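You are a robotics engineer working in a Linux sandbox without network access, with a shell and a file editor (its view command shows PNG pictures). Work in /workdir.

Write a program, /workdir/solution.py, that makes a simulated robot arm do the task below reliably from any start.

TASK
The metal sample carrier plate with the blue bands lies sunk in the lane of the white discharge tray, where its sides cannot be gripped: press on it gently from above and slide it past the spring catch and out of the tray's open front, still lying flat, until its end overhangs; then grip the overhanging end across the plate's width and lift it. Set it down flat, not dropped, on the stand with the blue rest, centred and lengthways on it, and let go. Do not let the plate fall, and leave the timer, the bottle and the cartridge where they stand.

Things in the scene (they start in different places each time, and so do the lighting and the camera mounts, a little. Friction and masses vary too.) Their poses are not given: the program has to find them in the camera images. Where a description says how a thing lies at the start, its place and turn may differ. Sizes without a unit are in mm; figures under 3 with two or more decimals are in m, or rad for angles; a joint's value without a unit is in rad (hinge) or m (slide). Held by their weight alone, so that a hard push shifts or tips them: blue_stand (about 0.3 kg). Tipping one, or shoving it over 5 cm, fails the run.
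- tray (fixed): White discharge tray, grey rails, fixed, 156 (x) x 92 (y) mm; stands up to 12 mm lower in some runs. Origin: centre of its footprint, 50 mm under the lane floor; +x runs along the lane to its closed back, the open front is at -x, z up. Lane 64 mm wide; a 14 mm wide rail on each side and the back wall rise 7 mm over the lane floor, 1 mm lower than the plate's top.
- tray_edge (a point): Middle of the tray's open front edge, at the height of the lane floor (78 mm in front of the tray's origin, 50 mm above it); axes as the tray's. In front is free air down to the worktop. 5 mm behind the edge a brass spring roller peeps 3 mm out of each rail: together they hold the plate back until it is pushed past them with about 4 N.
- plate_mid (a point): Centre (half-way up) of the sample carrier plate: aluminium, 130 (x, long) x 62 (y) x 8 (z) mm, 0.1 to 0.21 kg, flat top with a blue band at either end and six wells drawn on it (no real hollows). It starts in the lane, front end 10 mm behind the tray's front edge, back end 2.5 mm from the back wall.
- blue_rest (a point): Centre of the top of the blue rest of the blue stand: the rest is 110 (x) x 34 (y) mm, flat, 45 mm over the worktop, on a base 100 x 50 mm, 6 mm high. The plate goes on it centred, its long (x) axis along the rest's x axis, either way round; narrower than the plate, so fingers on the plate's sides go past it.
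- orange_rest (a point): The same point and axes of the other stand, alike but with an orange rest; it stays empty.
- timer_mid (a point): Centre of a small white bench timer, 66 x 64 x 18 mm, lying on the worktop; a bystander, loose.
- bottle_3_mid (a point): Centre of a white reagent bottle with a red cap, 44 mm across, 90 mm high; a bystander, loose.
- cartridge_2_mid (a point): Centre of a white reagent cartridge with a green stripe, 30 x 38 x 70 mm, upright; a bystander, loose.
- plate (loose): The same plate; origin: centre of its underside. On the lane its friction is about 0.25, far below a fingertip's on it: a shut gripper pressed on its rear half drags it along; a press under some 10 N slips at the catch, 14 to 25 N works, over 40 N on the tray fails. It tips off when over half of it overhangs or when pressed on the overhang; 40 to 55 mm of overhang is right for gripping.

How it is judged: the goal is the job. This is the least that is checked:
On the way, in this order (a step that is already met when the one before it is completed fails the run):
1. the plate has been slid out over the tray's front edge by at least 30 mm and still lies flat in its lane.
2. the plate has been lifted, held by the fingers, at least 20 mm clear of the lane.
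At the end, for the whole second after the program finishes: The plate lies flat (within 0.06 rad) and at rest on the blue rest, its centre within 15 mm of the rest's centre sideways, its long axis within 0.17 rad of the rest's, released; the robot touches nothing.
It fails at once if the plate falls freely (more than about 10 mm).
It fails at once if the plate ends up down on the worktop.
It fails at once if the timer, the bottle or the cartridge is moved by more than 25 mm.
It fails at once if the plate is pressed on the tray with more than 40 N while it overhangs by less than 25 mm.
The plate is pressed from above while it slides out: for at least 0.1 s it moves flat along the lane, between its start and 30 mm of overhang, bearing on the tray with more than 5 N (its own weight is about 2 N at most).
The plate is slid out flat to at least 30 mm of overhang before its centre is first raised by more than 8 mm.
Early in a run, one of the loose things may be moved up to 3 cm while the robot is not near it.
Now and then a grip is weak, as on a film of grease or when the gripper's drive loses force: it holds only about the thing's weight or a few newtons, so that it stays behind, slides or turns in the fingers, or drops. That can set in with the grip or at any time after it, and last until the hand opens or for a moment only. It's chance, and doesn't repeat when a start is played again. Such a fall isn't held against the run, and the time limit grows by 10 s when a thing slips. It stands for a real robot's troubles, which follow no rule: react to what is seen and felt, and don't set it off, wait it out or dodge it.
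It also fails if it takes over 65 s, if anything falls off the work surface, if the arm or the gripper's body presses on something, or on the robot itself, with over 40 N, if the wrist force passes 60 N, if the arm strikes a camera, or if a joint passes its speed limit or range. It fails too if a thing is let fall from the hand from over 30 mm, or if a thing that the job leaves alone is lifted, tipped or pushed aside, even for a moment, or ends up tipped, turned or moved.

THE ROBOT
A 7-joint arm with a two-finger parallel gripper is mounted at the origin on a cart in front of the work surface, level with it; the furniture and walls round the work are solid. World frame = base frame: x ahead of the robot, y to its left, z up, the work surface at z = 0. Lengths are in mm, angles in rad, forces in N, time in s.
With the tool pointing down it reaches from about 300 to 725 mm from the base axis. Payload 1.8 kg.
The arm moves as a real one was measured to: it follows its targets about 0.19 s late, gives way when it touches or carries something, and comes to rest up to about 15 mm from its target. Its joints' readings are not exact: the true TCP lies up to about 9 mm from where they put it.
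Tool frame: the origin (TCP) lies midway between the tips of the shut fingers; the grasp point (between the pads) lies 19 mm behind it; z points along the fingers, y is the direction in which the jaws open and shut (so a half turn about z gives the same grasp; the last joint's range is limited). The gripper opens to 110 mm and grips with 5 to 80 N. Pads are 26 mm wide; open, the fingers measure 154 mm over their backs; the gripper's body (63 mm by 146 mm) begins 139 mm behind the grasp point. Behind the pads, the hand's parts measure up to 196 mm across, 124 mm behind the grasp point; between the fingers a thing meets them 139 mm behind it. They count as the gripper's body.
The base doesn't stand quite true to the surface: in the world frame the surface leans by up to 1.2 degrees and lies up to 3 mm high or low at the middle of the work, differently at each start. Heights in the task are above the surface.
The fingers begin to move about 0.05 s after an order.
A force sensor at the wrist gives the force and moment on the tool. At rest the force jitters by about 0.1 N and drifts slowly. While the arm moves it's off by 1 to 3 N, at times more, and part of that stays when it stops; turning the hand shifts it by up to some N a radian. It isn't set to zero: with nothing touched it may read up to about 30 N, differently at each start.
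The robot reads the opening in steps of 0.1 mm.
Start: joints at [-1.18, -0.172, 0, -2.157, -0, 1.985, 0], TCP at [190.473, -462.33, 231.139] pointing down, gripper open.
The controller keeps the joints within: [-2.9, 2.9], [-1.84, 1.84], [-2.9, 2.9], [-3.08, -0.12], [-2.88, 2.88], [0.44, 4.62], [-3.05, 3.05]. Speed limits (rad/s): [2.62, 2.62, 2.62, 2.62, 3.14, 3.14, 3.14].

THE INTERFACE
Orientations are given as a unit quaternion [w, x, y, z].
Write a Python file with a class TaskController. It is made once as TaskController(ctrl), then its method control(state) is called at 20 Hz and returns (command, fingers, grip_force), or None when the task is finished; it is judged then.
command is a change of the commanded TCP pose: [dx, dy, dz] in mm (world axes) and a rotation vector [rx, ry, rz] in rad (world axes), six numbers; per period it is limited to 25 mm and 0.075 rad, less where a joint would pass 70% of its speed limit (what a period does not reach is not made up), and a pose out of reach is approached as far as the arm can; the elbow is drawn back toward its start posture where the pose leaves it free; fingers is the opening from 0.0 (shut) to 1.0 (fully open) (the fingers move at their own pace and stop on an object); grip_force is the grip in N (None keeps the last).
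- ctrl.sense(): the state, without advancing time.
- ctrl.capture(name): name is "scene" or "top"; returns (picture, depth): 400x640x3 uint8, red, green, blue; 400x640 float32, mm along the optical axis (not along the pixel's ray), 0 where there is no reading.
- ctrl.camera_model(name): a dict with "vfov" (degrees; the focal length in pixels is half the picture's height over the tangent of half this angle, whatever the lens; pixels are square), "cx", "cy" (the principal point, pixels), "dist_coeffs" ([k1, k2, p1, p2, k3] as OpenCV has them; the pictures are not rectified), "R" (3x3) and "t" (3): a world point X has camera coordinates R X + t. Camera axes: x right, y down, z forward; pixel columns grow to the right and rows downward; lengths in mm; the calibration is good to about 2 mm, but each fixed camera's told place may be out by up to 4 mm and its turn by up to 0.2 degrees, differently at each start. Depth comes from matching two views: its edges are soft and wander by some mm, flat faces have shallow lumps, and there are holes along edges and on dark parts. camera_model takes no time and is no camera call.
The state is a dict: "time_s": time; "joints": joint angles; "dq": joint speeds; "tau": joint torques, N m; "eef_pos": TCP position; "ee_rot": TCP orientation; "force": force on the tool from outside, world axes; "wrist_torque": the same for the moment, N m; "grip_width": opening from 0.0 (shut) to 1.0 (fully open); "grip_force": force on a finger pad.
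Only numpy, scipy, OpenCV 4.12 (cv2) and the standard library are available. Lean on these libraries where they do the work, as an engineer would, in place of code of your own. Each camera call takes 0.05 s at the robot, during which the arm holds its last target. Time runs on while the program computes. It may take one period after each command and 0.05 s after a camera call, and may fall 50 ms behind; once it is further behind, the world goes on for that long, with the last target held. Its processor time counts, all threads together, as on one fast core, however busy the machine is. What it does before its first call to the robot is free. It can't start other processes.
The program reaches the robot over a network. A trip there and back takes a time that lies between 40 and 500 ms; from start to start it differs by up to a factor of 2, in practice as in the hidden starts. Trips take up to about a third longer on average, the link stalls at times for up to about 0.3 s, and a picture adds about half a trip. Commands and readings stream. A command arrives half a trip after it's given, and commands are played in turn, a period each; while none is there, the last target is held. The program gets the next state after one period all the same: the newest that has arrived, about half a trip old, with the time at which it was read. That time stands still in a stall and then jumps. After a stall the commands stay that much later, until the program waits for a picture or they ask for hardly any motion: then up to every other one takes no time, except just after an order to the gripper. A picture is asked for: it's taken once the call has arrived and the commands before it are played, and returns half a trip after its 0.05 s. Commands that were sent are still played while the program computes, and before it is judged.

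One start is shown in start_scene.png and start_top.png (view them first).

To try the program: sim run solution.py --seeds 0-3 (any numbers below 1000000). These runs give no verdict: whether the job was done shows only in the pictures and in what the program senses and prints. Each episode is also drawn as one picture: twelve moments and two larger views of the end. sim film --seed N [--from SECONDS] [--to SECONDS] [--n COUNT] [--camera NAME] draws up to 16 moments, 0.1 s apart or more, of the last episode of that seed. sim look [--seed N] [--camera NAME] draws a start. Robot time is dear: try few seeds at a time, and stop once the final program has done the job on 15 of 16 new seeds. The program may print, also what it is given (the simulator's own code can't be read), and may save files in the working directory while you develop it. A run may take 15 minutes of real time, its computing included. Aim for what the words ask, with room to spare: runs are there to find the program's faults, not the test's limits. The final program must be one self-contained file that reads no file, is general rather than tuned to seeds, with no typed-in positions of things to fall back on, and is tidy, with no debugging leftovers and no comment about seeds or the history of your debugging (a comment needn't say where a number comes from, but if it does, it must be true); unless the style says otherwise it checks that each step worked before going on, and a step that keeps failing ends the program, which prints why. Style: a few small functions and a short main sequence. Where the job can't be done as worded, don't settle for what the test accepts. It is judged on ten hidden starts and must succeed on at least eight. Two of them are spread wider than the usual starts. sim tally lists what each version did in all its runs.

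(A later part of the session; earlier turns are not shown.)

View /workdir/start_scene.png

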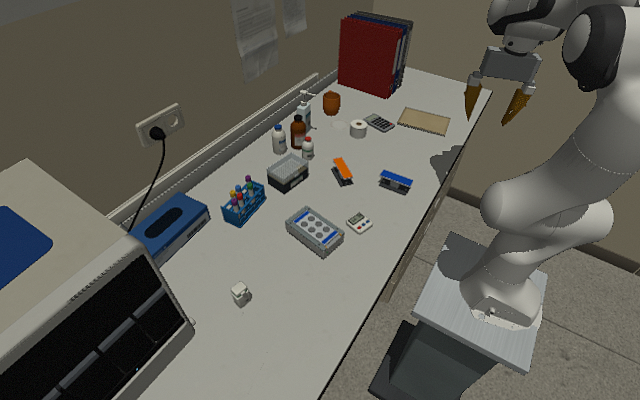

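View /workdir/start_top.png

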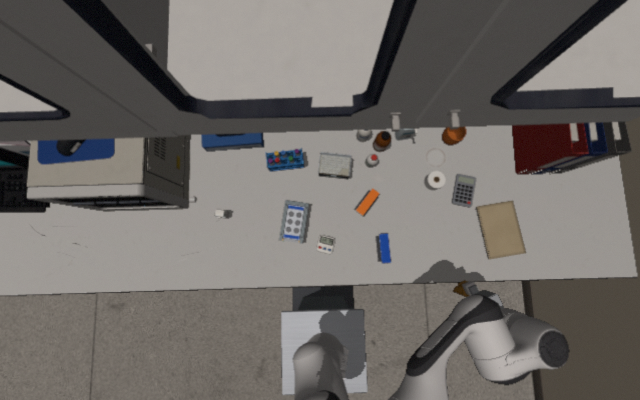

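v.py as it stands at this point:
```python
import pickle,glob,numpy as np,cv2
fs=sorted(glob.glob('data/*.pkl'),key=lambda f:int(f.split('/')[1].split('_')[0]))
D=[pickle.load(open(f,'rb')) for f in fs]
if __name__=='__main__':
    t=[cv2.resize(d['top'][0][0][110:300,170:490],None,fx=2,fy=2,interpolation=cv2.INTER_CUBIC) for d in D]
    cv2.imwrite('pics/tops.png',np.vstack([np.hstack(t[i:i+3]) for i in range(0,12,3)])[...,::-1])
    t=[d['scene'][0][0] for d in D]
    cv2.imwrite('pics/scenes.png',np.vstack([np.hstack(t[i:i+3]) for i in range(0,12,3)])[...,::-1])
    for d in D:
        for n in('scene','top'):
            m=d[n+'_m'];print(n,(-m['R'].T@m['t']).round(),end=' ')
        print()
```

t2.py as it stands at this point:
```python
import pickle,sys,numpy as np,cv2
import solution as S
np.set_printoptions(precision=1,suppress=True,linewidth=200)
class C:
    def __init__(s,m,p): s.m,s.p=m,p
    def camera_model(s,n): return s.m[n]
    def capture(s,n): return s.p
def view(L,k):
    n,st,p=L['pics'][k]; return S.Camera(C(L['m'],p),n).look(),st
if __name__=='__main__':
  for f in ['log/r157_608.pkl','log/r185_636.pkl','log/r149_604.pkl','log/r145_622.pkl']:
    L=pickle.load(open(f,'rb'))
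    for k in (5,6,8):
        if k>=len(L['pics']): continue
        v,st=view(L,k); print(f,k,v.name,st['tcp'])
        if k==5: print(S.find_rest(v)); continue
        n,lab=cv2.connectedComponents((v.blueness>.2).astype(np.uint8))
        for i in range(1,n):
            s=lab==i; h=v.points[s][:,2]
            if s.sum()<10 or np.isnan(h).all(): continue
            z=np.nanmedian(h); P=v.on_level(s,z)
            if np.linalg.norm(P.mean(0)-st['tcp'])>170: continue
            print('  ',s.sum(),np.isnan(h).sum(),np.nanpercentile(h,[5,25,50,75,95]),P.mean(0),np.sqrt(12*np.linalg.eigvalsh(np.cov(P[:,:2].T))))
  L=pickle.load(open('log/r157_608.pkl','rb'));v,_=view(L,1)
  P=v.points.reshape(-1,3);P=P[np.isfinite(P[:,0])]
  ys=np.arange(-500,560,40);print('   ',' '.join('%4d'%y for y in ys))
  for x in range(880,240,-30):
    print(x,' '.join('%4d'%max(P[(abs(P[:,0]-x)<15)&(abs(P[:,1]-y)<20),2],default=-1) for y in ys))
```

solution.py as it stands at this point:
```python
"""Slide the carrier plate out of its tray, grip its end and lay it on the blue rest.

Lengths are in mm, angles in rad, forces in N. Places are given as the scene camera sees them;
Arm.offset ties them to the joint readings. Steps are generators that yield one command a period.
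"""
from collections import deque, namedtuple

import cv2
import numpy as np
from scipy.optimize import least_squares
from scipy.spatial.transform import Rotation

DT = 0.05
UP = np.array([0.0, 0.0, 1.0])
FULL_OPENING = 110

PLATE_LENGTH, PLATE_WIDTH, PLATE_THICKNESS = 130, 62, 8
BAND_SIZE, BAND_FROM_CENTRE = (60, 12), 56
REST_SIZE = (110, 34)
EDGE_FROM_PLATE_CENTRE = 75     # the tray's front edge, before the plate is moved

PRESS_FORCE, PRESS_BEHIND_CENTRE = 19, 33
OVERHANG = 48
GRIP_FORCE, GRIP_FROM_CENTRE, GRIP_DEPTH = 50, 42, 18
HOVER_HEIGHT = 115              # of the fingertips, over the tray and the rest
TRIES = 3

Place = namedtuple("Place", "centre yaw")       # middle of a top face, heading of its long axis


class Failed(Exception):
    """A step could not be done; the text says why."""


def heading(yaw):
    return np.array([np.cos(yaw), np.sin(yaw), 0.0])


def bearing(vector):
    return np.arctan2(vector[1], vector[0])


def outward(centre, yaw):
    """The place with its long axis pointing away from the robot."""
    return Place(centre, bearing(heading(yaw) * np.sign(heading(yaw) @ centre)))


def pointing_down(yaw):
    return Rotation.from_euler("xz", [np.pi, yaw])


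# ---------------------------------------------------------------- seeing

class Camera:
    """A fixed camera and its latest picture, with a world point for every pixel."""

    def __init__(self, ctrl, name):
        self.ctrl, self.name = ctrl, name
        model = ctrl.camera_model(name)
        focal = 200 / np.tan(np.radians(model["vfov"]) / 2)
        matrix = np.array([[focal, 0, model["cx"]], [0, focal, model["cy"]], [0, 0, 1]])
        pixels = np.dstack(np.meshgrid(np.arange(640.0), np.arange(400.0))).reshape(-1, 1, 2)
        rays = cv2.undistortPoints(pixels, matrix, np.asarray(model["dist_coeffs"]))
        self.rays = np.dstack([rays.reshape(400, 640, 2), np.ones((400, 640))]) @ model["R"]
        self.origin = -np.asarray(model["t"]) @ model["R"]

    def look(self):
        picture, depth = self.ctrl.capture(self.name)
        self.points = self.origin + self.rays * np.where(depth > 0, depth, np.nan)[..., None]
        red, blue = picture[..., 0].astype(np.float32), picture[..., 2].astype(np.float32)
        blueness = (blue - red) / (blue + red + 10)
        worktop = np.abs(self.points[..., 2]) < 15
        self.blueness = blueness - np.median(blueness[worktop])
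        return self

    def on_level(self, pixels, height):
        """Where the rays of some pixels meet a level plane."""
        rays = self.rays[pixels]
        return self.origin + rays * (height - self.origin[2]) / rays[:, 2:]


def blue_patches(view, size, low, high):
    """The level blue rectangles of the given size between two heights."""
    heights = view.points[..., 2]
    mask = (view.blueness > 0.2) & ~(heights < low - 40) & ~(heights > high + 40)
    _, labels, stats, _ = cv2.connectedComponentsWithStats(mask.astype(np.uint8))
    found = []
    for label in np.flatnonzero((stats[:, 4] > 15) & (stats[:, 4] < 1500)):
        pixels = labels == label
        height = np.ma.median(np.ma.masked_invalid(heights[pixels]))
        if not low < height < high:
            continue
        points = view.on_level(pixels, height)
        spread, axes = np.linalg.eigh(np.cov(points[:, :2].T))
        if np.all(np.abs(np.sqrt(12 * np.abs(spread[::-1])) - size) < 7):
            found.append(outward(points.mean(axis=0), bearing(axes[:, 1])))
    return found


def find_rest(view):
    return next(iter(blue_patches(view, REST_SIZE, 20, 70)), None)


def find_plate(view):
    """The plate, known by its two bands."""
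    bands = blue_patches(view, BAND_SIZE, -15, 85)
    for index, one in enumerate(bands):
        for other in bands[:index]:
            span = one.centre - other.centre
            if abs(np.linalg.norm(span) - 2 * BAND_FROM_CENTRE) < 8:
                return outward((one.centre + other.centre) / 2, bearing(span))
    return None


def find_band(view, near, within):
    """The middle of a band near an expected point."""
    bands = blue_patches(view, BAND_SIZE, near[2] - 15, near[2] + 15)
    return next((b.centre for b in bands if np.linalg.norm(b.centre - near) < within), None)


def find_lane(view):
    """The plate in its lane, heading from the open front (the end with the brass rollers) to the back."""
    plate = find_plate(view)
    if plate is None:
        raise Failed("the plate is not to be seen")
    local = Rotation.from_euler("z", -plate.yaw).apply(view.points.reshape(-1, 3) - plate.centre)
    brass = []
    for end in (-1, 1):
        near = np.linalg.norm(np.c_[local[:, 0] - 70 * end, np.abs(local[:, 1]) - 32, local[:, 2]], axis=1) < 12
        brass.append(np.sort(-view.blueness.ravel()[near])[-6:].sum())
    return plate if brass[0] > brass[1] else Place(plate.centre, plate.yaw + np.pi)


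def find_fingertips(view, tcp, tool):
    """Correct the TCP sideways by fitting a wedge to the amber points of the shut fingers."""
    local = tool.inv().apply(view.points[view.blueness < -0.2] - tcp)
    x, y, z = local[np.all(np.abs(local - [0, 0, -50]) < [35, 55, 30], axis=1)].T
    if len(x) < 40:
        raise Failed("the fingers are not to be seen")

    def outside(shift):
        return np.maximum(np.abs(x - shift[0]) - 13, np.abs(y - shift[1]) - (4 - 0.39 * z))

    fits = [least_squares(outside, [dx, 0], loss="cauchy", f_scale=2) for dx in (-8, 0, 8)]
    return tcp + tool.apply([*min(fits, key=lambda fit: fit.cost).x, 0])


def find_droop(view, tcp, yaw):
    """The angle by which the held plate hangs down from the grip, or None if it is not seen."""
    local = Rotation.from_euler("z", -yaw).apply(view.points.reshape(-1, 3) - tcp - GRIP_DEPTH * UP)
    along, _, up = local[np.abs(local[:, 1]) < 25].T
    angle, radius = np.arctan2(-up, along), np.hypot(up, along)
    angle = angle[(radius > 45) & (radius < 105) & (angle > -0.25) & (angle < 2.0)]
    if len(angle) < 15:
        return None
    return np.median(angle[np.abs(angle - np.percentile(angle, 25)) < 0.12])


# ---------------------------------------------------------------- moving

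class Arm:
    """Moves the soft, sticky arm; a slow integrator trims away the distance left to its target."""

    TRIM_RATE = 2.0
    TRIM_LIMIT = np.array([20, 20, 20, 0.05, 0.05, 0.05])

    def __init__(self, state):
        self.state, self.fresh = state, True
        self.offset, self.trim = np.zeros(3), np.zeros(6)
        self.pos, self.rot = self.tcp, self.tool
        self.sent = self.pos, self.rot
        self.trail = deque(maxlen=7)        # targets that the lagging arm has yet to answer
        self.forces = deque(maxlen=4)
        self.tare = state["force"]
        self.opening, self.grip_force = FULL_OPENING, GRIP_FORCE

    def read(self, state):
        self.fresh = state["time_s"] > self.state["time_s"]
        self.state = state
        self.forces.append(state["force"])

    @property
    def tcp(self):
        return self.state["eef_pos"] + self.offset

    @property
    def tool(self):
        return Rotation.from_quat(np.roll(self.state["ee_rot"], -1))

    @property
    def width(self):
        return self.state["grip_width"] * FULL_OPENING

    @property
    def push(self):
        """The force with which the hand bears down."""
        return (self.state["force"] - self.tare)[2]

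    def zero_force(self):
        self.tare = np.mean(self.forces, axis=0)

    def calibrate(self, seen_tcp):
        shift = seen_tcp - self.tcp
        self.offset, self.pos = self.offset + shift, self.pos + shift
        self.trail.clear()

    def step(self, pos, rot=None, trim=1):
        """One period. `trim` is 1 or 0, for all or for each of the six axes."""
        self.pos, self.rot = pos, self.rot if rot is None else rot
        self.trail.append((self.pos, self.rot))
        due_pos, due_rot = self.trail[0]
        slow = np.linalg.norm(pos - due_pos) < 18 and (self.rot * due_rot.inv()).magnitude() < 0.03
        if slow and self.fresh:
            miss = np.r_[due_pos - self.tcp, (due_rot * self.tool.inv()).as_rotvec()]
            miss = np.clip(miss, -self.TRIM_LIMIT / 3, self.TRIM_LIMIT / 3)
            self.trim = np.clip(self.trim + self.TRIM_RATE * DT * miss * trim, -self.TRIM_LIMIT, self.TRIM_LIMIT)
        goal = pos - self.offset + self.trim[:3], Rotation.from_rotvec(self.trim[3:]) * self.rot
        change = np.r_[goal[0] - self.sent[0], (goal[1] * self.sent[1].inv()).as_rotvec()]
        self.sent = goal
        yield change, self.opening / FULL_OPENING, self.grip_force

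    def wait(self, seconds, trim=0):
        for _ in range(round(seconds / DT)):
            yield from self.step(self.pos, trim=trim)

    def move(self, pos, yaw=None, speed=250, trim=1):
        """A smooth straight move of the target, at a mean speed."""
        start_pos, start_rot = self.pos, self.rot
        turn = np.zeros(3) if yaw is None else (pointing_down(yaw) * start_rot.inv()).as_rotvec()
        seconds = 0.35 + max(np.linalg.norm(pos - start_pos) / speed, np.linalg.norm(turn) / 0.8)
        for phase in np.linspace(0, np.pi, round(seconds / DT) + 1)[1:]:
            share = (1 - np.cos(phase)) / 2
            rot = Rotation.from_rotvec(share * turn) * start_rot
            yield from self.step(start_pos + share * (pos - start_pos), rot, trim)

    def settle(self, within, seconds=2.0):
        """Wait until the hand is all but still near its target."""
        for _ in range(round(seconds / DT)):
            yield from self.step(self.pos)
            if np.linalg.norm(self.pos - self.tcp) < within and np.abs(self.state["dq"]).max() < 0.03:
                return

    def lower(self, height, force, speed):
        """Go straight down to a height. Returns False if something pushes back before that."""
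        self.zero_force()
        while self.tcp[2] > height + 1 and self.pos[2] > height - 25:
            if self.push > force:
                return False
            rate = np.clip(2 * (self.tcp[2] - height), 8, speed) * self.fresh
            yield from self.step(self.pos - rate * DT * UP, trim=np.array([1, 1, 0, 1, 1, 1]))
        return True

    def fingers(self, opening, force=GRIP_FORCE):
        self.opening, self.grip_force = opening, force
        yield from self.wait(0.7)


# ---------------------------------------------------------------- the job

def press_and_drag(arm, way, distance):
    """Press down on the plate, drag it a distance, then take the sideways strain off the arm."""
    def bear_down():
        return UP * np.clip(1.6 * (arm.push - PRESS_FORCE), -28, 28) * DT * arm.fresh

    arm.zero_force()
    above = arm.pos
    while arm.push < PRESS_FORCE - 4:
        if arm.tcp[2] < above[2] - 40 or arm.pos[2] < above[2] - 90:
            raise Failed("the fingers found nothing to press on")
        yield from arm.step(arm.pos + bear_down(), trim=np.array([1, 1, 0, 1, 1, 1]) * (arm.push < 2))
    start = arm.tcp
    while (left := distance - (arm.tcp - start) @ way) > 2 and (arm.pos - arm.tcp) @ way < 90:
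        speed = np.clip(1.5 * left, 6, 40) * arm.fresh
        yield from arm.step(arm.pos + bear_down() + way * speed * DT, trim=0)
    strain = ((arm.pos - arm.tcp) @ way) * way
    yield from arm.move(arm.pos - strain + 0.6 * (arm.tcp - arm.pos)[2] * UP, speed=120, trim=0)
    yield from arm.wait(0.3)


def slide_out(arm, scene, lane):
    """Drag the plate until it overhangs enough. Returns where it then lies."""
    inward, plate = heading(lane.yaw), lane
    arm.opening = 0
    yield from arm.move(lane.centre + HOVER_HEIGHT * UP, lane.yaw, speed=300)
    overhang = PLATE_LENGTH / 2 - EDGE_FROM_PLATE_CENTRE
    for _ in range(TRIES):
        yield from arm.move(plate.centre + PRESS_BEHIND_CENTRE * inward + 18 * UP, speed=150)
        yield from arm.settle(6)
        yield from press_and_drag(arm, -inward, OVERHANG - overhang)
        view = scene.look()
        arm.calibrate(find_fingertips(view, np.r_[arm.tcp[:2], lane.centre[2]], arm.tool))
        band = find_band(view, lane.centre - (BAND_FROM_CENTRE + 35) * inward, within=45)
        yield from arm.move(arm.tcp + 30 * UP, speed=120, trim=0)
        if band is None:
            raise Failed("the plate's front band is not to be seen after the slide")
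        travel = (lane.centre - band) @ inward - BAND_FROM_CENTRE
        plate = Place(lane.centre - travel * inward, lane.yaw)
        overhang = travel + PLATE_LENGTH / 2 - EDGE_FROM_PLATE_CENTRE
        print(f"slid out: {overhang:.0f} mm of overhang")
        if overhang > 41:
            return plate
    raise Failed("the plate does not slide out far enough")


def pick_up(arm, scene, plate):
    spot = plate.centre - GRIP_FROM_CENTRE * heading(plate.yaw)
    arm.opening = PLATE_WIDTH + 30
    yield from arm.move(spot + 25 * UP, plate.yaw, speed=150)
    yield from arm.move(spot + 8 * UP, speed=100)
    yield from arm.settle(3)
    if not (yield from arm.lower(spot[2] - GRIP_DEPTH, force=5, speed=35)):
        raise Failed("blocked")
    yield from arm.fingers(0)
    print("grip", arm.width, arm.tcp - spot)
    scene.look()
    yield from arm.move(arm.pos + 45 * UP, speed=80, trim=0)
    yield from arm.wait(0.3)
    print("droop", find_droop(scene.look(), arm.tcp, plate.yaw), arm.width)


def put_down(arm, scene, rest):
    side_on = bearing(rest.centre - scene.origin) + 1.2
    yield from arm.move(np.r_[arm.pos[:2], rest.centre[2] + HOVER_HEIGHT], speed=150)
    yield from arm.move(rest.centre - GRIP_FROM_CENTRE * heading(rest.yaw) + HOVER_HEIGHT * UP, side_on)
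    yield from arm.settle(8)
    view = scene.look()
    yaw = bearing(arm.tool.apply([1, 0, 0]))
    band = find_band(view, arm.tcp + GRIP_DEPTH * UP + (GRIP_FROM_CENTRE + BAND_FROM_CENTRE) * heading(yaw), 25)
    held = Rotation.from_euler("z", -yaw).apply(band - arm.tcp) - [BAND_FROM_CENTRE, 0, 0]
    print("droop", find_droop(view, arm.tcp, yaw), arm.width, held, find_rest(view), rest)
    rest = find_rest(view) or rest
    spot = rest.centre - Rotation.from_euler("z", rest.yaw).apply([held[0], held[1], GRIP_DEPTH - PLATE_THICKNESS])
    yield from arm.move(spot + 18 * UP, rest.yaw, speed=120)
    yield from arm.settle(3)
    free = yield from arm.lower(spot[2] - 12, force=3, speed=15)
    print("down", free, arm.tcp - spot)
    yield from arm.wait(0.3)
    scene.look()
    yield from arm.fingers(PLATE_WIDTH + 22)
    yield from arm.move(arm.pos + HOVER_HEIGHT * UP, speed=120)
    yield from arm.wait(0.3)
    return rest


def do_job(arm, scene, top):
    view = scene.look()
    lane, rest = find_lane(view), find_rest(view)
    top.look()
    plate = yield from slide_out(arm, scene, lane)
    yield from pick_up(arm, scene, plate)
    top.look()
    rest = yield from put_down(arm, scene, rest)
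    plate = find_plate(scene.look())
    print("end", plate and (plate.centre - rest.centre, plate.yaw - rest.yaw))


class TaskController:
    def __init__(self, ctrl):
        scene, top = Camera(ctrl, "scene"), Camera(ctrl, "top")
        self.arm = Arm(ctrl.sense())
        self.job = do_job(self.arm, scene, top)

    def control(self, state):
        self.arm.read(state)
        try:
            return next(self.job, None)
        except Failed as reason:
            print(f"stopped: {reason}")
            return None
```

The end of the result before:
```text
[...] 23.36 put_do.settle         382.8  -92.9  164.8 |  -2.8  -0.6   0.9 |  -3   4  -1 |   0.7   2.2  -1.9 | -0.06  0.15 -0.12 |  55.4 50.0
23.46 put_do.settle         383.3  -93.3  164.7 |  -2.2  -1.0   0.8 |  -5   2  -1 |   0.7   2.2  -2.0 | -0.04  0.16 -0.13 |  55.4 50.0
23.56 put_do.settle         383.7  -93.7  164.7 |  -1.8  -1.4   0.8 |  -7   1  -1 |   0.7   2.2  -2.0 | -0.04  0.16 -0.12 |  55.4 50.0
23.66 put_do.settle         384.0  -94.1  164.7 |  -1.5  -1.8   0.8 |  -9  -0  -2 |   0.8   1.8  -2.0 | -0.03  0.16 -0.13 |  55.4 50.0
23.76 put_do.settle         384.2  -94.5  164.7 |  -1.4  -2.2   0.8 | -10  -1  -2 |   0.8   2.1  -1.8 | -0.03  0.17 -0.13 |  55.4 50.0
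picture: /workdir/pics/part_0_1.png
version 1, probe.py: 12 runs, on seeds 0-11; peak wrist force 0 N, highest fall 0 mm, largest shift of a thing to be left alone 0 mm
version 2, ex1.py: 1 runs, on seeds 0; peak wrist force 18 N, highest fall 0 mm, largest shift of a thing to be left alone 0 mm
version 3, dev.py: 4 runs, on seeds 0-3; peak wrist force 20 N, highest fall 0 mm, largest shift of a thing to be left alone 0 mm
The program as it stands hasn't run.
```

```bash
cd /workdir; cat > solution.py <<'E'
"""Slide the carrier plate out of its tray, grip its end and lay it on the blue rest.

Lengths are in mm, angles in rad, forces in N. Places are given as the scene camera sees them;
Robot.offset ties them to the joint readings. Steps are generators that yield a command each period.
"""
from collections import deque, namedtuple
from itertools import combinations

import cv2
import numpy as np
from numpy.linalg import norm
from scipy.optimize import least_squares
from scipy.spatial.transform import Rotation

DT = 0.05
UP = np.array([0.0, 0.0, 1.0])
FULL_OPENING = 110

PLATE_HALF_LENGTH, PLATE_WIDTH, PLATE_THICKNESS = 65, 62, 8
BAND_SIZE, BAND_FROM_CENTRE = (60, 12), 56
REST_SIZE = (110, 34)
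START_OVERHANG, LEAST_OVERHANG, OVERHANG = -10, 40, 49

PRESS_FORCE, PRESS_BEHIND_CENTRE = 19, 33
GRIP_FORCE, LOOSE_GRIP_FORCE = 50, 6
GRIP_DEPTH = 18         # of the fingertips under the plate's top
GRIP_FROM_TRAY = 24     # from the tray's edge to the middle of the pads
HOVER = 145 * UP        # even a plate that hangs from the fingers clears the bottle
TRIES = 4
LAST_CORRECTION = 46    # s; after this there is no time to take the plate up again

Place = namedtuple("Place", "centre yaw")    # middle of a top face, heading of its long axis
Hold = namedtuple("Hold", "along across depth droop")    # the held plate's centre from the fingers


class Failed(Exception):
    """A step could not be done; the text says why."""


def heading(yaw):
    return np.array([np.cos(yaw), np.sin(yaw), 0.0])


def bearing(vector):
    return np.arctan2(vector[1], vector[0])


def turned(yaw):
    return Rotation.from_euler("z", yaw)


def outward(centre, axis):
    """A place whose long axis points away from the robot."""
    return Place(centre, bearing(axis * np.sign(axis[:2] @ centre[:2])))


def relative(place, to):
    """The offset of one place in the axes of another, and the angle between their long axes."""
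    return turned(-to.yaw).apply(place.centre - to.centre), abs(np.arcsin(np.sin(place.yaw - to.yaw)))


def overhang(plate, lane):
    """How far the plate sticks out of the tray, or None if it is not in the lane."""
    (along, across, up), angle = relative(plate, lane)
    in_lane = -80 < along < 10 and abs(across) < 10 and abs(up) < 12 and angle < 0.15
    return START_OVERHANG - along if in_lane else None


# ---------------------------------------------------------------- seeing

class Camera:
    """A fixed camera; for each pixel of its latest picture, a world point and how blue it is."""

    def __init__(self, model):
        focal = 200 / np.tan(np.radians(model["vfov"]) / 2)
        matrix = np.array([[focal, 0, model["cx"]], [0, focal, model["cy"]], [0, 0, 1]])
        pixels = np.dstack(np.meshgrid(np.arange(640.0), np.arange(400.0))).reshape(-1, 1, 2)
        rays = cv2.undistortPoints(pixels, matrix, np.asarray(model["dist_coeffs"]))
        self.rays = cv2.convertPointsToHomogeneous(rays)[:, 0] @ model["R"]
        self.origin = -np.asarray(model["t"]) @ model["R"]
        self.points = self.blueness = None

    def load(self, picture, depth):
        self.points = self.origin + self.rays * np.where(depth > 0, depth, np.nan).reshape(-1, 1)
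        red, _, blue = picture.reshape(-1, 3).T.astype(np.float32)
        blueness = (blue - red) / (blue + red + 10)
        self.blueness = blueness - np.median(blueness[np.abs(self.points[:, 2]) < 15])

    def at_height(self, rays, height):
        return self.origin + rays * (height - self.origin[2]) / rays[:, 2:]

    def on_plane(self, origin, axes):
        """For each pixel, x and y where its ray meets a frame's xy plane, and z of the point seen."""
        axes = axes.as_matrix()
        eye, rays = (self.origin - origin) @ axes, self.rays @ axes
        x, y = (eye[:2] - rays[:, :2] * eye[2] / rays[:, 2:]).T
        return x, y, (self.points - origin) @ axes[:, 2]


def blue_patches(view, size, low, high):
    """The level blue rectangles of a given size between two heights."""
    heights = view.points[:, 2]
    mask = (view.blueness > 0.2) & ~(heights < low - 40) & ~(heights > high + 40)
    _, labels, stats, _ = cv2.connectedComponentsWithStats(mask.reshape(400, 640).astype(np.uint8))
    for label in np.flatnonzero((stats[:, 4] > 15) & (stats[:, 4] < 1500)):
        pixels = np.flatnonzero(labels == label)
        known = heights[pixels][np.isfinite(heights[pixels])]
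        if len(known) and low < np.median(known) < high:
            points = view.at_height(view.rays[pixels], np.median(known))
            spread, axes = np.linalg.eigh(np.cov(points[:, :2].T))
            if np.all(np.abs(np.sqrt(12 * np.abs(spread[::-1])) - size) < 7):
                yield outward(points.mean(axis=0), axes[:, 1])


def find_rest(view):
    return next(blue_patches(view, REST_SIZE, 20, 70), None)


def find_plate(view):
    """The plate, known by its two bands. Depth is poor at edges, so its middle gives its height."""
    for one, other in combinations(blue_patches(view, BAND_SIZE, -20, 85), 2):
        middle = view.points[norm(view.points - (one.centre + other.centre) / 2, axis=1) < 28]
        if len(middle) > 20:
            ends = view.at_height(np.array([one.centre, other.centre]) - view.origin, np.median(middle[:, 2]))
            if abs(norm(ends[1] - ends[0]) - 2 * BAND_FROM_CENTRE) < 15:
                return outward(ends.mean(axis=0), ends[1] - ends[0])
    return None


def find_lane(view):
    """The plate at its start, heading from the open front (which has the brass rollers) to the back."""
    plate = find_plate(view)
    if plate is None:
        raise Failed("the plate is not to be seen in the tray")
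    x, y, _ = view.on_plane(plate.centre, turned(plate.yaw))
    front, back = (np.sort(-view.blueness[np.hypot(x - end, np.abs(y) - 32) < 11])[-6:].sum() for end in (-70, 70))
    return plate if front > back else Place(plate.centre, plate.yaw + np.pi)


def find_slid_plate(view, lane):
    """The plate in its lane from the front band alone, as the hand hides the rest of it."""
    inward = heading(lane.yaw)
    for band in blue_patches(view, BAND_SIZE, lane.centre[2] - 15, lane.centre[2] + 15):
        centre = view.at_height(np.array([band.centre - view.origin]), lane.centre[2])[0]
        (along, across, _), _ = relative(Place(centre, band.yaw), lane)
        if -140 < along < -45 and abs(across) < 10:
            return Place(lane.centre + (along + BAND_FROM_CENTRE) * inward, lane.yaw)
    return None


def find_fingertips(view, tcp, tool):
    """The TCP, corrected sideways by fitting a wedge to the amber points of the shut fingers."""
    local = tool.inv().apply(view.points[view.blueness < -0.2] - tcp)
    x, y, z = local[np.all(np.abs(local - [0, 0, -50]) < [35, 55, 30], axis=1)].T
    if len(x) < 40:
        raise Failed("the fingers are not to be seen")

    def off_wedge(shift):
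        return np.maximum(np.abs(x - shift[0]) - 13, np.abs(y - shift[1]) - (4 - 0.39 * z))

    fits = [least_squares(off_wedge, [guess, 0], loss="cauchy", f_scale=2) for guess in (-8, 0, 8)]
    return tcp + tool.apply([*min(fits, key=lambda fit: fit.cost).x, 0])


def sags(view, tcp, yaw, hold):
    """Whether the camera sees through the place where the far half of a level plate would be."""
    x, y, z = view.on_plane(tcp + hold.depth * UP, turned(yaw))
    z = z[(x > max(hold.along, 20)) & (x < hold.along + 52) & (np.abs(y) < 25)]
    return np.sum(z < -12) > max(np.sum(np.abs(z) < 12), 10)


def find_hold(view, tcp, yaw, hold):
    """How the plate sits in the fingers, seen side-on in free air; None if it is not there."""
    pivot, length = tcp + hold.depth * UP, hold.along + PLATE_HALF_LENGTH
    x, y, z = turned(-yaw).apply(view.points - pivot).T
    angle, radius = np.arctan2(-z, x), np.hypot(z, x)
    angle = angle[(np.abs(y) < 36) & (radius > 0.45 * length) & (radius < length) & (angle > -0.4) & (angle < 2.6)]
    if len(angle) < 15:
        return None
    droop = np.median(angle)
    x, y, z = view.on_plane(pivot, Rotation.from_euler("yz", [droop, yaw]))
    band = (view.blueness > 0.2) & (np.abs(x - hold.along - BAND_FROM_CENTRE) < 25) & (np.abs(y) < 45) & ~(z < -60)
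    if droop < 0.5 and band.sum() > 15:
        return Hold(x[band].mean() - BAND_FROM_CENTRE, y[band].mean(), hold.depth, droop)
    return hold._replace(droop=droop)


# ---------------------------------------------------------------- moving

class Robot:
    """The cameras and the soft, sticky arm. A slow integrator trims its sideways and angular error."""

    TRIM_RATE = np.array([1.3, 1.3, 0, 0.7, 0.7, 0.7])
    TRIM_LIMIT = np.array([18, 18, 0, 0.05, 0.05, 0.05])

    def __init__(self, ctrl):
        self.ctrl = ctrl
        self.cameras = {name: Camera(ctrl.camera_model(name)) for name in ("scene", "top")}
        self.state, self.fresh = ctrl.sense(), True
        self.offset, self.trim = np.zeros(3), np.zeros(6)
        self.sent = self.pos, self.rot = self.tcp, self.tool
        self.trail = deque(maxlen=7)    # targets that the lagging arm has yet to answer
        self.forces, self.tare = deque(maxlen=5), 0.0
        self.opening, self.grip_force = FULL_OPENING, GRIP_FORCE

    def read(self, state):
        self.fresh = state["time_s"] > self.state["time_s"]    # false while the link stalls
        self.state = state
        self.forces.append(state["force"][2])

    def look(self, name="scene"):
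        picture, depth = self.ctrl.capture(name)
        self.read(self.ctrl.sense())
        self.cameras[name].load(picture, depth)
        return self.cameras[name]

    @property
    def tcp(self):
        return self.state["eef_pos"] + self.offset

    @property
    def tool(self):
        return Rotation.from_quat(np.roll(self.state["ee_rot"], -1))

    @property
    def yaw(self):
        return bearing(self.tool.apply([1, 0, 0]))

    @property
    def width(self):
        return self.state["grip_width"] * FULL_OPENING

    @property
    def holding(self):
        return PLATE_WIDTH - 16 < self.width < PLATE_WIDTH + 4

    @property
    def push(self):
        """The force with which the hand bears down."""
        return self.state["force"][2] - self.tare

    def zero_force(self):
        self.tare = np.mean(self.forces)

    def calibrate(self, seen_tcp):
        shift = seen_tcp - self.tcp
        self.offset, self.pos = self.offset + shift, self.pos + shift
        self.trail.clear()

    def step(self, pos, rot=None, trim=True):
        """Set the target for one period. Trimming is to be left off in contact."""
        self.pos, self.rot = pos, self.rot if rot is None else rot
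        self.trail.append((self.pos, self.rot))
        due_pos, due_rot = self.trail[0]
        slow = norm((pos - due_pos)[:2]) < 12 and (self.rot * due_rot.inv()).magnitude() < 0.03
        if trim and slow and self.fresh:
            miss = np.r_[due_pos - self.tcp, (due_rot * self.tool.inv()).as_rotvec()]
            self.trim = np.clip(self.trim + self.TRIM_RATE * DT * miss, -self.TRIM_LIMIT, self.TRIM_LIMIT)
        goal = pos - self.offset + self.trim[:3], Rotation.from_rotvec(self.trim[3:]) * self.rot
        change = np.r_[goal[0] - self.sent[0], (goal[1] * self.sent[1].inv()).as_rotvec()]
        self.sent = goal
        yield change, self.opening / FULL_OPENING, self.grip_force

    def wait(self, seconds, trim=False):
        for _ in range(round(seconds / DT)):
            yield from self.step(self.pos, trim=trim)

    def move(self, pos, yaw=None, speed=250, trim=False):
        """A smooth, straight move at a mean speed, with the hand pointing down."""
        start_pos, start_rot = self.pos, self.rot
        end_rot = start_rot if yaw is None else Rotation.from_euler("xz", [np.pi, yaw])
        turn = (end_rot * start_rot.inv()).as_rotvec()
        seconds = 0.35 + max(norm(pos - start_pos) / speed, norm(turn) / 0.8)
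        for phase in np.linspace(0, np.pi, round(seconds / DT) + 1)[1:]:
            share = (1 - np.cos(phase)) / 2
            rot = Rotation.from_rotvec(share * turn) * start_rot
            yield from self.step(start_pos + share * (pos - start_pos), rot, trim)

    def lower(self, height, force, speed):
        """Go straight down to a height, or until something pushes back with a force."""
        while self.tcp[2] > height + 1 and self.pos[2] > height - 25 and self.push < force:
            rate = np.clip(2 * (self.tcp[2] - height), 8, speed) * self.fresh
            yield from self.step(self.pos - rate * DT * UP, trim=self.push < 1.5)

    def rise(self, height):
        """Go straight up; the target leans inward because joint friction makes the hand swing out."""
        inward = -heading(bearing(self.pos))
        yield from self.move(np.r_[self.pos[:2], self.tcp[2] + height] + 7 * inward, speed=80)

    def fingers(self, opening, force=GRIP_FORCE):
        self.opening, self.grip_force = opening, force
        yield from self.wait(0.55)


# ---------------------------------------------------------------- the job

def search(robot, find, name, viewpoints):
    """Look for a thing from here and then, as the arm may hide it, from above other places."""
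    for place in (None, *viewpoints):
        if place:
            yield from robot.move(place.centre + HOVER)
            yield from robot.wait(0.3)
        if found := find(robot.look()) or find(robot.look("top")):
            return found
    raise Failed(f"the {name} is not to be seen")


def press_and_drag(robot, way, distance):
    """Press down on the plate, drag it a distance, then take the sideways strain off the arm."""
    def bear_down():
        return UP * np.clip(1.6 * (robot.push - PRESS_FORCE), -28, 28) * DT * robot.fresh

    robot.zero_force()
    above = robot.pos[2]
    while robot.push < PRESS_FORCE - 4:
        if robot.tcp[2] < above - 42 or robot.pos[2] < above - 90:
            raise Failed("the fingers found no plate to press on")
        yield from robot.step(robot.pos + bear_down(), trim=robot.push < 1.5)
    start = robot.tcp
    while (left := distance - (robot.tcp - start) @ way) > 2 and (robot.pos - robot.tcp) @ way < 90:
        speed = np.clip(1.5 * left, 6, 40) * robot.fresh
        yield from robot.step(robot.pos + bear_down() + way * speed * DT, trim=False)
    strain = robot.pos - robot.tcp
    yield from robot.move(robot.pos - (strain @ way) * way - 0.6 * strain[2] * UP, speed=120)
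    yield from robot.wait(0.3)


def slide_out(robot, plate, lane):
    """Drag the plate until it overhangs enough. Returns where it then lies."""
    inward = heading(lane.yaw)
    robot.opening = 0
    yield from robot.move(plate.centre + PRESS_BEHIND_CENTRE * inward + 0.7 * HOVER, lane.yaw, speed=300)
    for _ in range(TRIES):
        yield from robot.move(plate.centre + PRESS_BEHIND_CENTRE * inward + 20 * UP, speed=150, trim=True)
        yield from robot.wait(0.4, trim=True)
        yield from press_and_drag(robot, -inward, OVERHANG - overhang(plate, lane))
        view = robot.look()
        robot.calibrate(find_fingertips(view, np.r_[robot.tcp[:2], lane.centre[2]], robot.tool))
        plate = find_slid_plate(view, lane)
        yield from robot.rise(35)
        if plate is None:
            plate = yield from search(robot, find_plate, "plate", [lane])
        if overhang(plate, lane) is None:
            raise Failed("the plate left the lane while it slid")
        print(f"slid out to {overhang(plate, lane):.0f} mm of overhang")
        if overhang(plate, lane) > LEAST_OVERHANG:
            return plate
    raise Failed("the plate does not slide out far enough")


def set_down(robot, height, speed):
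    """Lower the plate until it touches, loosen the grip so that it turns flat, and let go."""
    yield from robot.lower(height - 10, force=3, speed=speed)
    yield from robot.fingers(0, LOOSE_GRIP_FORCE)
    yield from robot.lower(height - 10, force=4, speed=speed)
    yield from robot.fingers(PLATE_WIDTH + 16)


def pick_up(robot, plate, lane):
    """Grip the plate (by its end if it is in the lane) and test the grip with a short lift.

    Returns the hold, or None after leaving the plate where it was.
    """
    out = overhang(plate, lane)
    along, yaw = (0, plate.yaw) if out is None else (PLATE_HALF_LENGTH - out + GRIP_FROM_TRAY, lane.yaw)
    spot = plate.centre - along * heading(yaw)
    robot.opening, robot.grip_force = PLATE_WIDTH + 26, GRIP_FORCE
    yield from robot.move(np.r_[spot[:2], robot.pos[2]], yaw, speed=200)
    yield from robot.move(spot + 10 * UP, speed=150, trim=True)
    yield from robot.wait(0.4, trim=True)
    robot.zero_force()
    yield from robot.lower(spot[2] - GRIP_DEPTH, force=3, speed=25)
    if spot[2] - robot.tcp[2] < 3:
        print("the fingers are blocked beside the plate")
        return None
    yield from robot.fingers(0)
    grip = robot.tcp
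    hold = Hold(along, 0, max(spot[2] - grip[2], PLATE_THICKNESS), 0)
    if robot.holding:
        yield from robot.rise(40)
        yield from robot.wait(0.2)
        view = robot.look()
        if robot.holding and not sags(view, robot.tcp, robot.yaw, hold):
            return hold
    print("the plate did not come up with the fingers")
    if robot.holding:
        yield from robot.move(np.r_[grip[:2], robot.pos[2]])
        yield from set_down(robot, grip[2] + 8, speed=20)
    yield from robot.fingers(PLATE_WIDTH + 16)
    return None


def swing_down(robot, rest, length, start, end):
    """With the low end of a hanging plate standing on the rest, swing the gripped end down about it."""
    origin = robot.pos
    for angle in np.linspace(start, end, round((start - end) / 0.02) + 2):
        if robot.push > 5:
            robot.grip_force = LOOSE_GRIP_FORCE
        way = (np.cos(start) - np.cos(angle)) * heading(rest.yaw) + (np.sin(angle) - np.sin(start)) * UP
        yield from robot.step(origin + length * way, trim=False)


def put_down(robot, hold, rest, lane):
    """Carry the plate to the rest, see how it is held, and lay it down. Returns where the rest is."""
    side_on = bearing(rest.centre - robot.cameras["scene"].origin) + 1.35
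    yield from robot.move(np.r_[robot.pos[:2], (rest.centre + HOVER)[2]], speed=200)
    yield from robot.move(rest.centre - 65 * heading(rest.yaw) + HOVER, side_on)
    yield from robot.wait(0.4)
    view = robot.look()
    hold, seen_rest = find_hold(view, robot.tcp, robot.yaw, hold), find_rest(view)
    if hold is None or not robot.holding:
        print("the plate slipped out of the fingers")
        return rest
    rest = seen_rest or (yield from search(robot, find_rest, "blue rest", [lane]))
    print(f"the plate droops by {hold.droop:.2f} rad in the fingers")

    # A plate that hangs steeply would miss the rest's far end, so its low end is stood on the rest first.
    length = hold.along + PLATE_HALF_LENGTH
    flat = rest.centre - turned(rest.yaw).apply([hold.along, hold.across, hold.depth - PLATE_THICKNESS])
    shallow = np.arccos(1 - 22 / length)
    ahead = length * max(np.cos(shallow) - np.cos(hold.droop), 0)
    touch = flat + ahead * heading(rest.yaw) + length * abs(np.sin(hold.droop)) * UP
    yield from robot.move(np.r_[touch[:2], max(touch[2] + 25, flat[2] + 80)], rest.yaw, speed=150)
    yield from robot.move(touch + 22 * UP, speed=120, trim=True)
    yield from robot.wait(0.3, trim=True)
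    robot.zero_force()
    if ahead > 0:
        yield from robot.lower(touch[2] - 8, force=1.5, speed=15)
        yield from swing_down(robot, rest, length, hold.droop, shallow)
    yield from set_down(robot, flat[2], speed=16 + 20 * min(abs(hold.droop), 0.5))
    return rest


def do_job(robot):
    plate = lane = find_lane(robot.look())
    if from_top := find_plate(robot.look("top")):
        robot.cameras["top"].origin += lane.centre - from_top.centre
    rest = yield from search(robot, find_rest, "blue rest", [])
    for _ in range(TRIES):
        out = overhang(plate, lane)
        if out is not None and out < LEAST_OVERHANG - 2:
            plate = yield from slide_out(robot, plate, lane)
        if hold := (yield from pick_up(robot, plate, lane)):
            rest = yield from put_down(robot, hold, rest, lane)
        yield from robot.rise(40)
        yield from robot.move(np.r_[robot.pos[:2], (rest.centre + HOVER)[2]], speed=200)
        yield from robot.wait(0.3)
        plate = yield from search(robot, find_plate, "plate", [rest, lane])
        (along, across, up), angle = relative(plate, rest)
        if np.hypot(along, across) < 40 and abs(up - PLATE_THICKNESS) < 8:
            print(f"on the rest: {along:.1f} mm along, {across:.1f} mm across, {angle:.3f} rad askew")
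            if np.hypot(along, across) < 8 and angle < 0.08:
                return
            if robot.state["time_s"] > LAST_CORRECTION:
                raise Failed("no time is left to centre the plate better")
    raise Failed(f"the plate is not on the rest after {TRIES} tries")


class TaskController:
    def __init__(self, ctrl):
        self.robot = Robot(ctrl)
        self.job = do_job(self.robot)

    def control(self, state):
        self.robot.read(state)
        try:
            return next(self.job, None)
        except Failed as reason:
            print(f"stopped: {reason}")
            return None
E
sed -i 's/s\.o\.arm/s.o.robot/; s/a = s\.arm/a = s.robot/' devtail.py
cat > t2.py <<'E'
import pickle,sys,numpy as np,cv2,time
import solution as S
np.set_printoptions(precision=2,suppress=True,linewidth=200)
def view(L,k):
    n,st,p=L['pics'][k]; c=S.Camera(L['m'][n]); c.load(*p)
    R=S.Rotation.from_quat(np.roll(st['ee_rot'],-1))
    return c,st['tcp'],S.bearing(R.apply([1,0,0]))
if __name__=='__main__':
  H=S.Hold(42,0,18,0)
  for f in ['log/r157_608.pkl','log/r185_636.pkl','log/r149_604.pkl','log/r145_622.pkl']:
    L=pickle.load(open(f,'rb')); lane=S.find_lane(view(L,0)[0]); print(lane, S.overhang(S.find_slid_plate(view(L,2)[0],lane),lane))
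    v,tcp,yaw=view(L,4);x, y, z = v.on_plane(tcp + 18 * S.UP, S.turned(yaw));z = z[(x > 42) & (x < 94) & (np.abs(y) < 25)]
    print(' sag',S.sags(v,tcp,yaw,H),len(z),(z<-12).sum(),(abs(z)<12).sum(),np.nanmedian(z[abs(z)<12]))
    v,tcp,yaw=view(L,6);t=time.time();print(' ',np.array(S.find_hold(v,tcp,yaw,H)),time.time()-t); r=S.find_rest(v)
    if len(L['pics'])>8: print(' ',S.relative(S.find_plate(view(L,8)[0]),r))
  from v import D
  for d in D:
    o=[]
    for n in('scene','top'):
        c=S.Camera(d[n+'_m']);c.load(*d[n][0]);l=S.find_lane(c);o+=[l.centre,round(l.yaw,2),S.find_rest(c).centre]
    print(*o)
E
python3 t2.py
```

```text
Place(centre=array([557.15, 100.13,  49.22]), yaw=np.float64(-0.2323387251814867)) 44.873287571297865
 sag False 253 0 24 3.910126737929829
  [45.03  1.72 18.    0.03] 0.019814491271972656
  (array([-10.9 ,   1.63,   8.9 ]), np.float64(0.021633180240493655))
Place(centre=array([618.  , 240.82,  43.51]), yaw=np.float64(0.566497705621356)) 47.0970890554164
 sag False 278 0 276 2.9047072319974916
  [43.98  4.87 18.    0.24] 0.03293037414550781
Place(centre=array([536.24, 175.02,  52.8 ]), yaw=np.float64(-0.16975788141558365)) 44.29145725706983
 sag False 294 0 17 4.4402539879970675
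  [45.02 -0.28 18.    0.04] 0.030559539794921875
  (array([-3.36,  0.49,  8.8 ]), np.float64(0.012860729656759495))
Place(centre=array([554.26,  94.74,  54.19]), yaw=np.float64(0.2393958678739059)) 46.556755177247496
 sag False 234 0 231 -0.0014889849669259552
  [43.61  3.59 18.   -0.  ] 0.02873849868774414
  (array([-2.83,  1.19,  8.34]), np.float64(0.030424317179508692))
[557.15 100.13  49.22] -0.23 [ 642.03 -222.1    43.55] [564.69 101.89  49.39] -0.23 [ 652.18 -224.56   40.27]
[618.   240.82  43.51] 0.57 [426.45 -93.43  42.45] [613.03 246.53  41.26] 0.55 [420.96 -89.18  40.2 ]
[553.98  95.1   54.7 ] 0.24 [ 423.32 -217.12   38.13] [552.24  91.19  54.74] 0.24 [ 423.25 -218.83   38.16]
[536.24 175.02  52.8 ] -0.17 [ 501.58 -197.51   34.82] [539.71 173.67  60.85] -0.17 [ 505.98 -201.54   40.85]
[567.55 104.1   62.49] -0.18 [ 613.97 -209.55   50.15] [564.43 104.21  57.13] -0.19 [ 610.59 -210.87   42.22]
[498.11 157.95  54.23] -0.01 [ 524.51 -345.72   36.06] [493.67 159.38  49.59] 0.0 [ 519.49 -343.79   31.63]
[542.24 163.21  55.26] 0.06 [ 430.44 -185.89   49.04] [539.94 162.47  54.29] 0.09 [ 427.96 -187.44   49.42]
[432.29 289.57  59.56] -0.05 [447.48 -92.83  43.41] [435.43 288.68  58.06] -0.05 [454.94 -96.64  38.7 ]
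[530.12 271.59  52.39] 0.42 [ 497.95 -255.82   49.81] [526.92 269.82  49.06] 0.42 [ 495.57 -260.57   43.56]
[518.43  57.41  57.89] -0.11 [432.56 -89.19  47.46] [518.3   58.35  59.69] -0.13 [434.78 -90.39  44.78]
[478.55 261.17  50.82] 0.42 [ 541.79 -331.07   41.03] [485.45 261.26  54.45] 0.42 [ 547.97 -327.93   46.38]
[504.03  85.49  50.55] -0.24 [ 617.22 -170.42   43.38] [501.71  85.09  48.8 ] -0.23 [ 615.32 -171.78   42.8 ]
```

```bash
cd /workdir; cat > t3.py <<'E'
from t2 import *
for f in ['log/r157_608.pkl','log/r185_636.pkl','log/r149_604.pkl','log/r145_622.pkl']:
    L=pickle.load(open(f,'rb'));print(f)
    for k in (2,3,4,6,7,8):
        if k>=len(L['pics']): continue
        v,tcp,yaw=view(L,k)
        P=S.turned(-yaw).apply(v.points-tcp)
        s=(v.blueness>.2)&(abs(P[:,2]-18)<8)&(abs(P[:,1])<35)
        a=P[s&(abs(P[:,0]+13)<15)];b=P[s&(abs(P[:,0]-98)<15)]
        R=S.Rotation.from_quat(np.roll(L['pics'][k][1]['ee_rot'],-1)); Q=R.inv().apply(v.points-tcp)
        q=Q[(v.blueness<-.2)&(abs(Q[:,0])<35)&(abs(Q[:,1])<80)&(Q[:,2]<-25)&(Q[:,2]>-80)]
        print(k,'front',len(a),np.median(a,0) if len(a) else '','rear',len(b),np.median(b,0) if len(b) else '','finger x',np.percentile(q[:,0],[5,20,50,90]))
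E
python3 t3.py
```

```text
log/r157_608.pkl
2 front 0  rear 0  finger x [-22.09 -21.15 -19.83 -11.82]
3 front 60 [-16.53   0.96  19.45] rear 18 [97.02 20.   19.58] finger x [-15.99 -14.73 -11.95   4.83]
4 front 68 [-17.45   1.91  20.15] rear 19 [94.7  19.35 20.58] finger x [-14.57 -12.66 -10.48   5.19]
6 front 23 [-13.26   2.42  16.13] rear 21 [99.58  7.65 15.47] finger x [-13.63 -11.73  -5.17   6.36]
7 front 29 [-18.7    1.8   17.91] rear 1 [101.38  20.2   10.42] finger x [-15.13 -13.61 -11.38   5.34]
8 front 0  rear 0  finger x [-16.21 -14.18 -11.92  -3.37]
log/r185_636.pkl
2 front 0  rear 0  finger x [-14.59 -12.66  -6.88  10.11]
3 front 41 [-18.71  -2.11  19.43] rear 77 [96.23  0.77 19.5 ] finger x [-15.39 -13.89  -6.58   9.59]
4 front 37 [-19.6   -4.18  19.4 ] rear 75 [95.73  2.65 21.03] finger x [-14.39 -13.2   -3.91   9.53]
6 front 43 [-12.53   1.57  20.43] rear 0  finger x [-11.4  -10.37  -5.94   4.8 ]
log/r149_604.pkl
2 front 0  rear 0  finger x [-18.49 -17.44 -16.47  -6.38]
3 front 83 [-16.36   0.21  18.97] rear 24 [96.24 19.15 19.52] finger x [-15.32 -14.17 -12.67   2.84]
4 front 89 [-17.28   0.97  18.46] rear 29 [95.47 16.83 20.08] finger x [-14.13 -13.18 -11.67   5.21]
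6 front 34 [-13.47   3.83  15.24] rear 20 [97.1  13.28 17.41] finger x [-14.82 -11.04  -4.68   4.91]
7 front 42 [-17.42   5.57  18.01] rear 21 [93.03 14.78 20.36] finger x [-14.06 -12.26  -8.78   8.56]
8 front 0  rear 0  finger x [-14.69 -13.34 -11.01   5.06]
log/r145_622.pkl
2 front 0  rear 0  finger x [-15.63 -15.02 -12.97   4.66]
3 front 55 [-17.39  -1.29  18.1 ] rear 62 [96.02 -1.11 18.6 ] finger x [-15.59 -13.45  -8.82  10.14]
4 front 58 [-16.15  -0.47  15.82] rear 59 [95.13  1.85 19.93] finger x [-14.21 -13.15  -9.23   5.14]
6 front 38 [-12.54   4.91  16.61] rear 23 [97.13  6.62 18.26] finger x [-10.85  -9.27  -5.     8.42]
7 front 39 [-14.18   2.45  15.54] rear 35 [97.62  6.77 18.94] finger x [-12.01 -10.56  -4.91   7.48]
8 front 0  rear 0  finger x [-11.43  -9.67  -5.76   9.04]
```

```bash
cd /workdir; python3 - <<'E'
s=open('solution.py').read()
s=s.replace("""    if droop < 0.5 and band.sum() > 15:
        return Hold(x[band].mean() - BAND_FROM_CENTRE, y[band].mean(), hold.depth, droop)
    return hold._replace(droop=droop)
""","""    return hold._replace(droop=droop, across=y[band].mean() if droop < 0.15 and band.sum() > 15 else 0)
""")
s=s.replace("""    z = z[(x > max(hold.along, 20)) & (x < hold.along + 52) & (np.abs(y) < 25)]
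    return np.sum(z < -12) > max(np.sum(np.abs(z) < 12), 10)""","""    z = z[(x > max(hold.along, 20)) & (x < hold.along + 55) & (np.abs(y) < 28)]
    return np.sum(z < -10) > max(np.sum(np.abs(z) < 10), 10)""")
s=s.replace("hold = Hold(along, 0, max(spot[2] - grip[2], PLATE_THICKNESS), 0)","hold = Hold((plate.centre - grip) @ heading(yaw), 0, max(spot[2] - grip[2], PLATE_THICKNESS), 0)")
open('solution.py','w').write(s)
E
cat solution.py devtail.py > dev.py; sim run dev.py --seeds 4-9
```

```text
seed 4: ran (28.33 s, 0.13 s of it while the program computed)
  peaks (forces smoothed over 0.04 s; joint_speed as a share of its limit): {'wrist_N': 19.42, 'joint_speed': 0.31}
  printed:
    slid out to 44 mm of overhang
    the plate droops by -0.01 rad in the fingers
    on the rest: 3.9 mm along, -1.0 mm across, 0.011 rad askew
    log/r177_641.pkl offset [-4.01 -0.53 -2.15]
seed 5: ran (28.48 s, 0.06 s of it while the program computed)
  peaks (forces smoothed over 0.04 s; joint_speed as a share of its limit): {'wrist_N': 19.17, 'joint_speed': 0.26}
  printed:
    slid out to 41 mm of overhang
    the plate droops by 0.01 rad in the fingers
    on the rest: 5.5 mm along, 4.5 mm across, 0.011 rad askew
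    log/r162_630.pkl offset [ 0.12 -1.37 -2.23]
seed 6: ran (30.09 s, 0.11 s of it while the program computed)
  peaks (forces smoothed over 0.04 s; joint_speed as a share of its limit): {'wrist_N': 19.29, 'joint_speed': 0.26}
  printed:
    slid out to 43 mm of overhang
    the plate droops by 0.10 rad in the fingers
    on the rest: 3.8 mm along, -4.4 mm across, 0.007 rad askew
    log/r185_640.pkl offset [-0.61  1.26 -2.07]
seed 7: ran (38.09 s, 0.17 s of it while the program computed)
  peaks (forces smoothed over 0.04 s; joint_speed as a share of its limit): {'wrist_N': 23.74, 'joint_speed': 0.29}
  printed:
    slid out to 40 mm of overhang
    slid out to 42 mm of overhang
    the plate droops by -0.00 rad in the fingers
    on the rest: 0.3 mm along, -3.5 mm across, 0.000 rad askew
    log/r136_609.pkl offset [-8.05  1.02 -3.17]
seed 8: ran (29.44 s)
  peaks (forces smoothed over 0.04 s; joint_speed as a share of its limit): {'wrist_N': 18.6, 'joint_speed': 0.3}
  printed:
    slid out to 50 mm of overhang
    the plate droops by 0.02 rad in the fingers
    on the rest: 1.7 mm along, 6.1 mm across, 0.012 rad askew
    log/r146_637.pkl offset [-2.22  1.2  -0.69]
seed 9: ran (29.08 s)
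  peaks (forces smoothed over 0.04 s; joint_speed as a share of its limit): {'wrist_N': 18.94, 'joint_speed': 0.28}
  printed:
    slid out to 41 mm of overhang
    the plate droops by 0.01 rad in the fingers
    on the rest: 2.5 mm along, -0.0 mm across, 0.001 rad askew
    log/r165_654.pkl offset [-7.73  1.31 -4.82]
seed 4 drawn, picture: /workdir/pics/film_23_4.png
seed 5 drawn, picture: /workdir/pics/film_23_5.png
seed 6 drawn, picture: /workdir/pics/film_23_6.png
seed 7 drawn, picture: /workdir/pics/film_23_7.png
seed 8 drawn, picture: /workdir/pics/film_23_8.png
seed 9 drawn, picture: /workdir/pics/film_23_9.png
6 run
```

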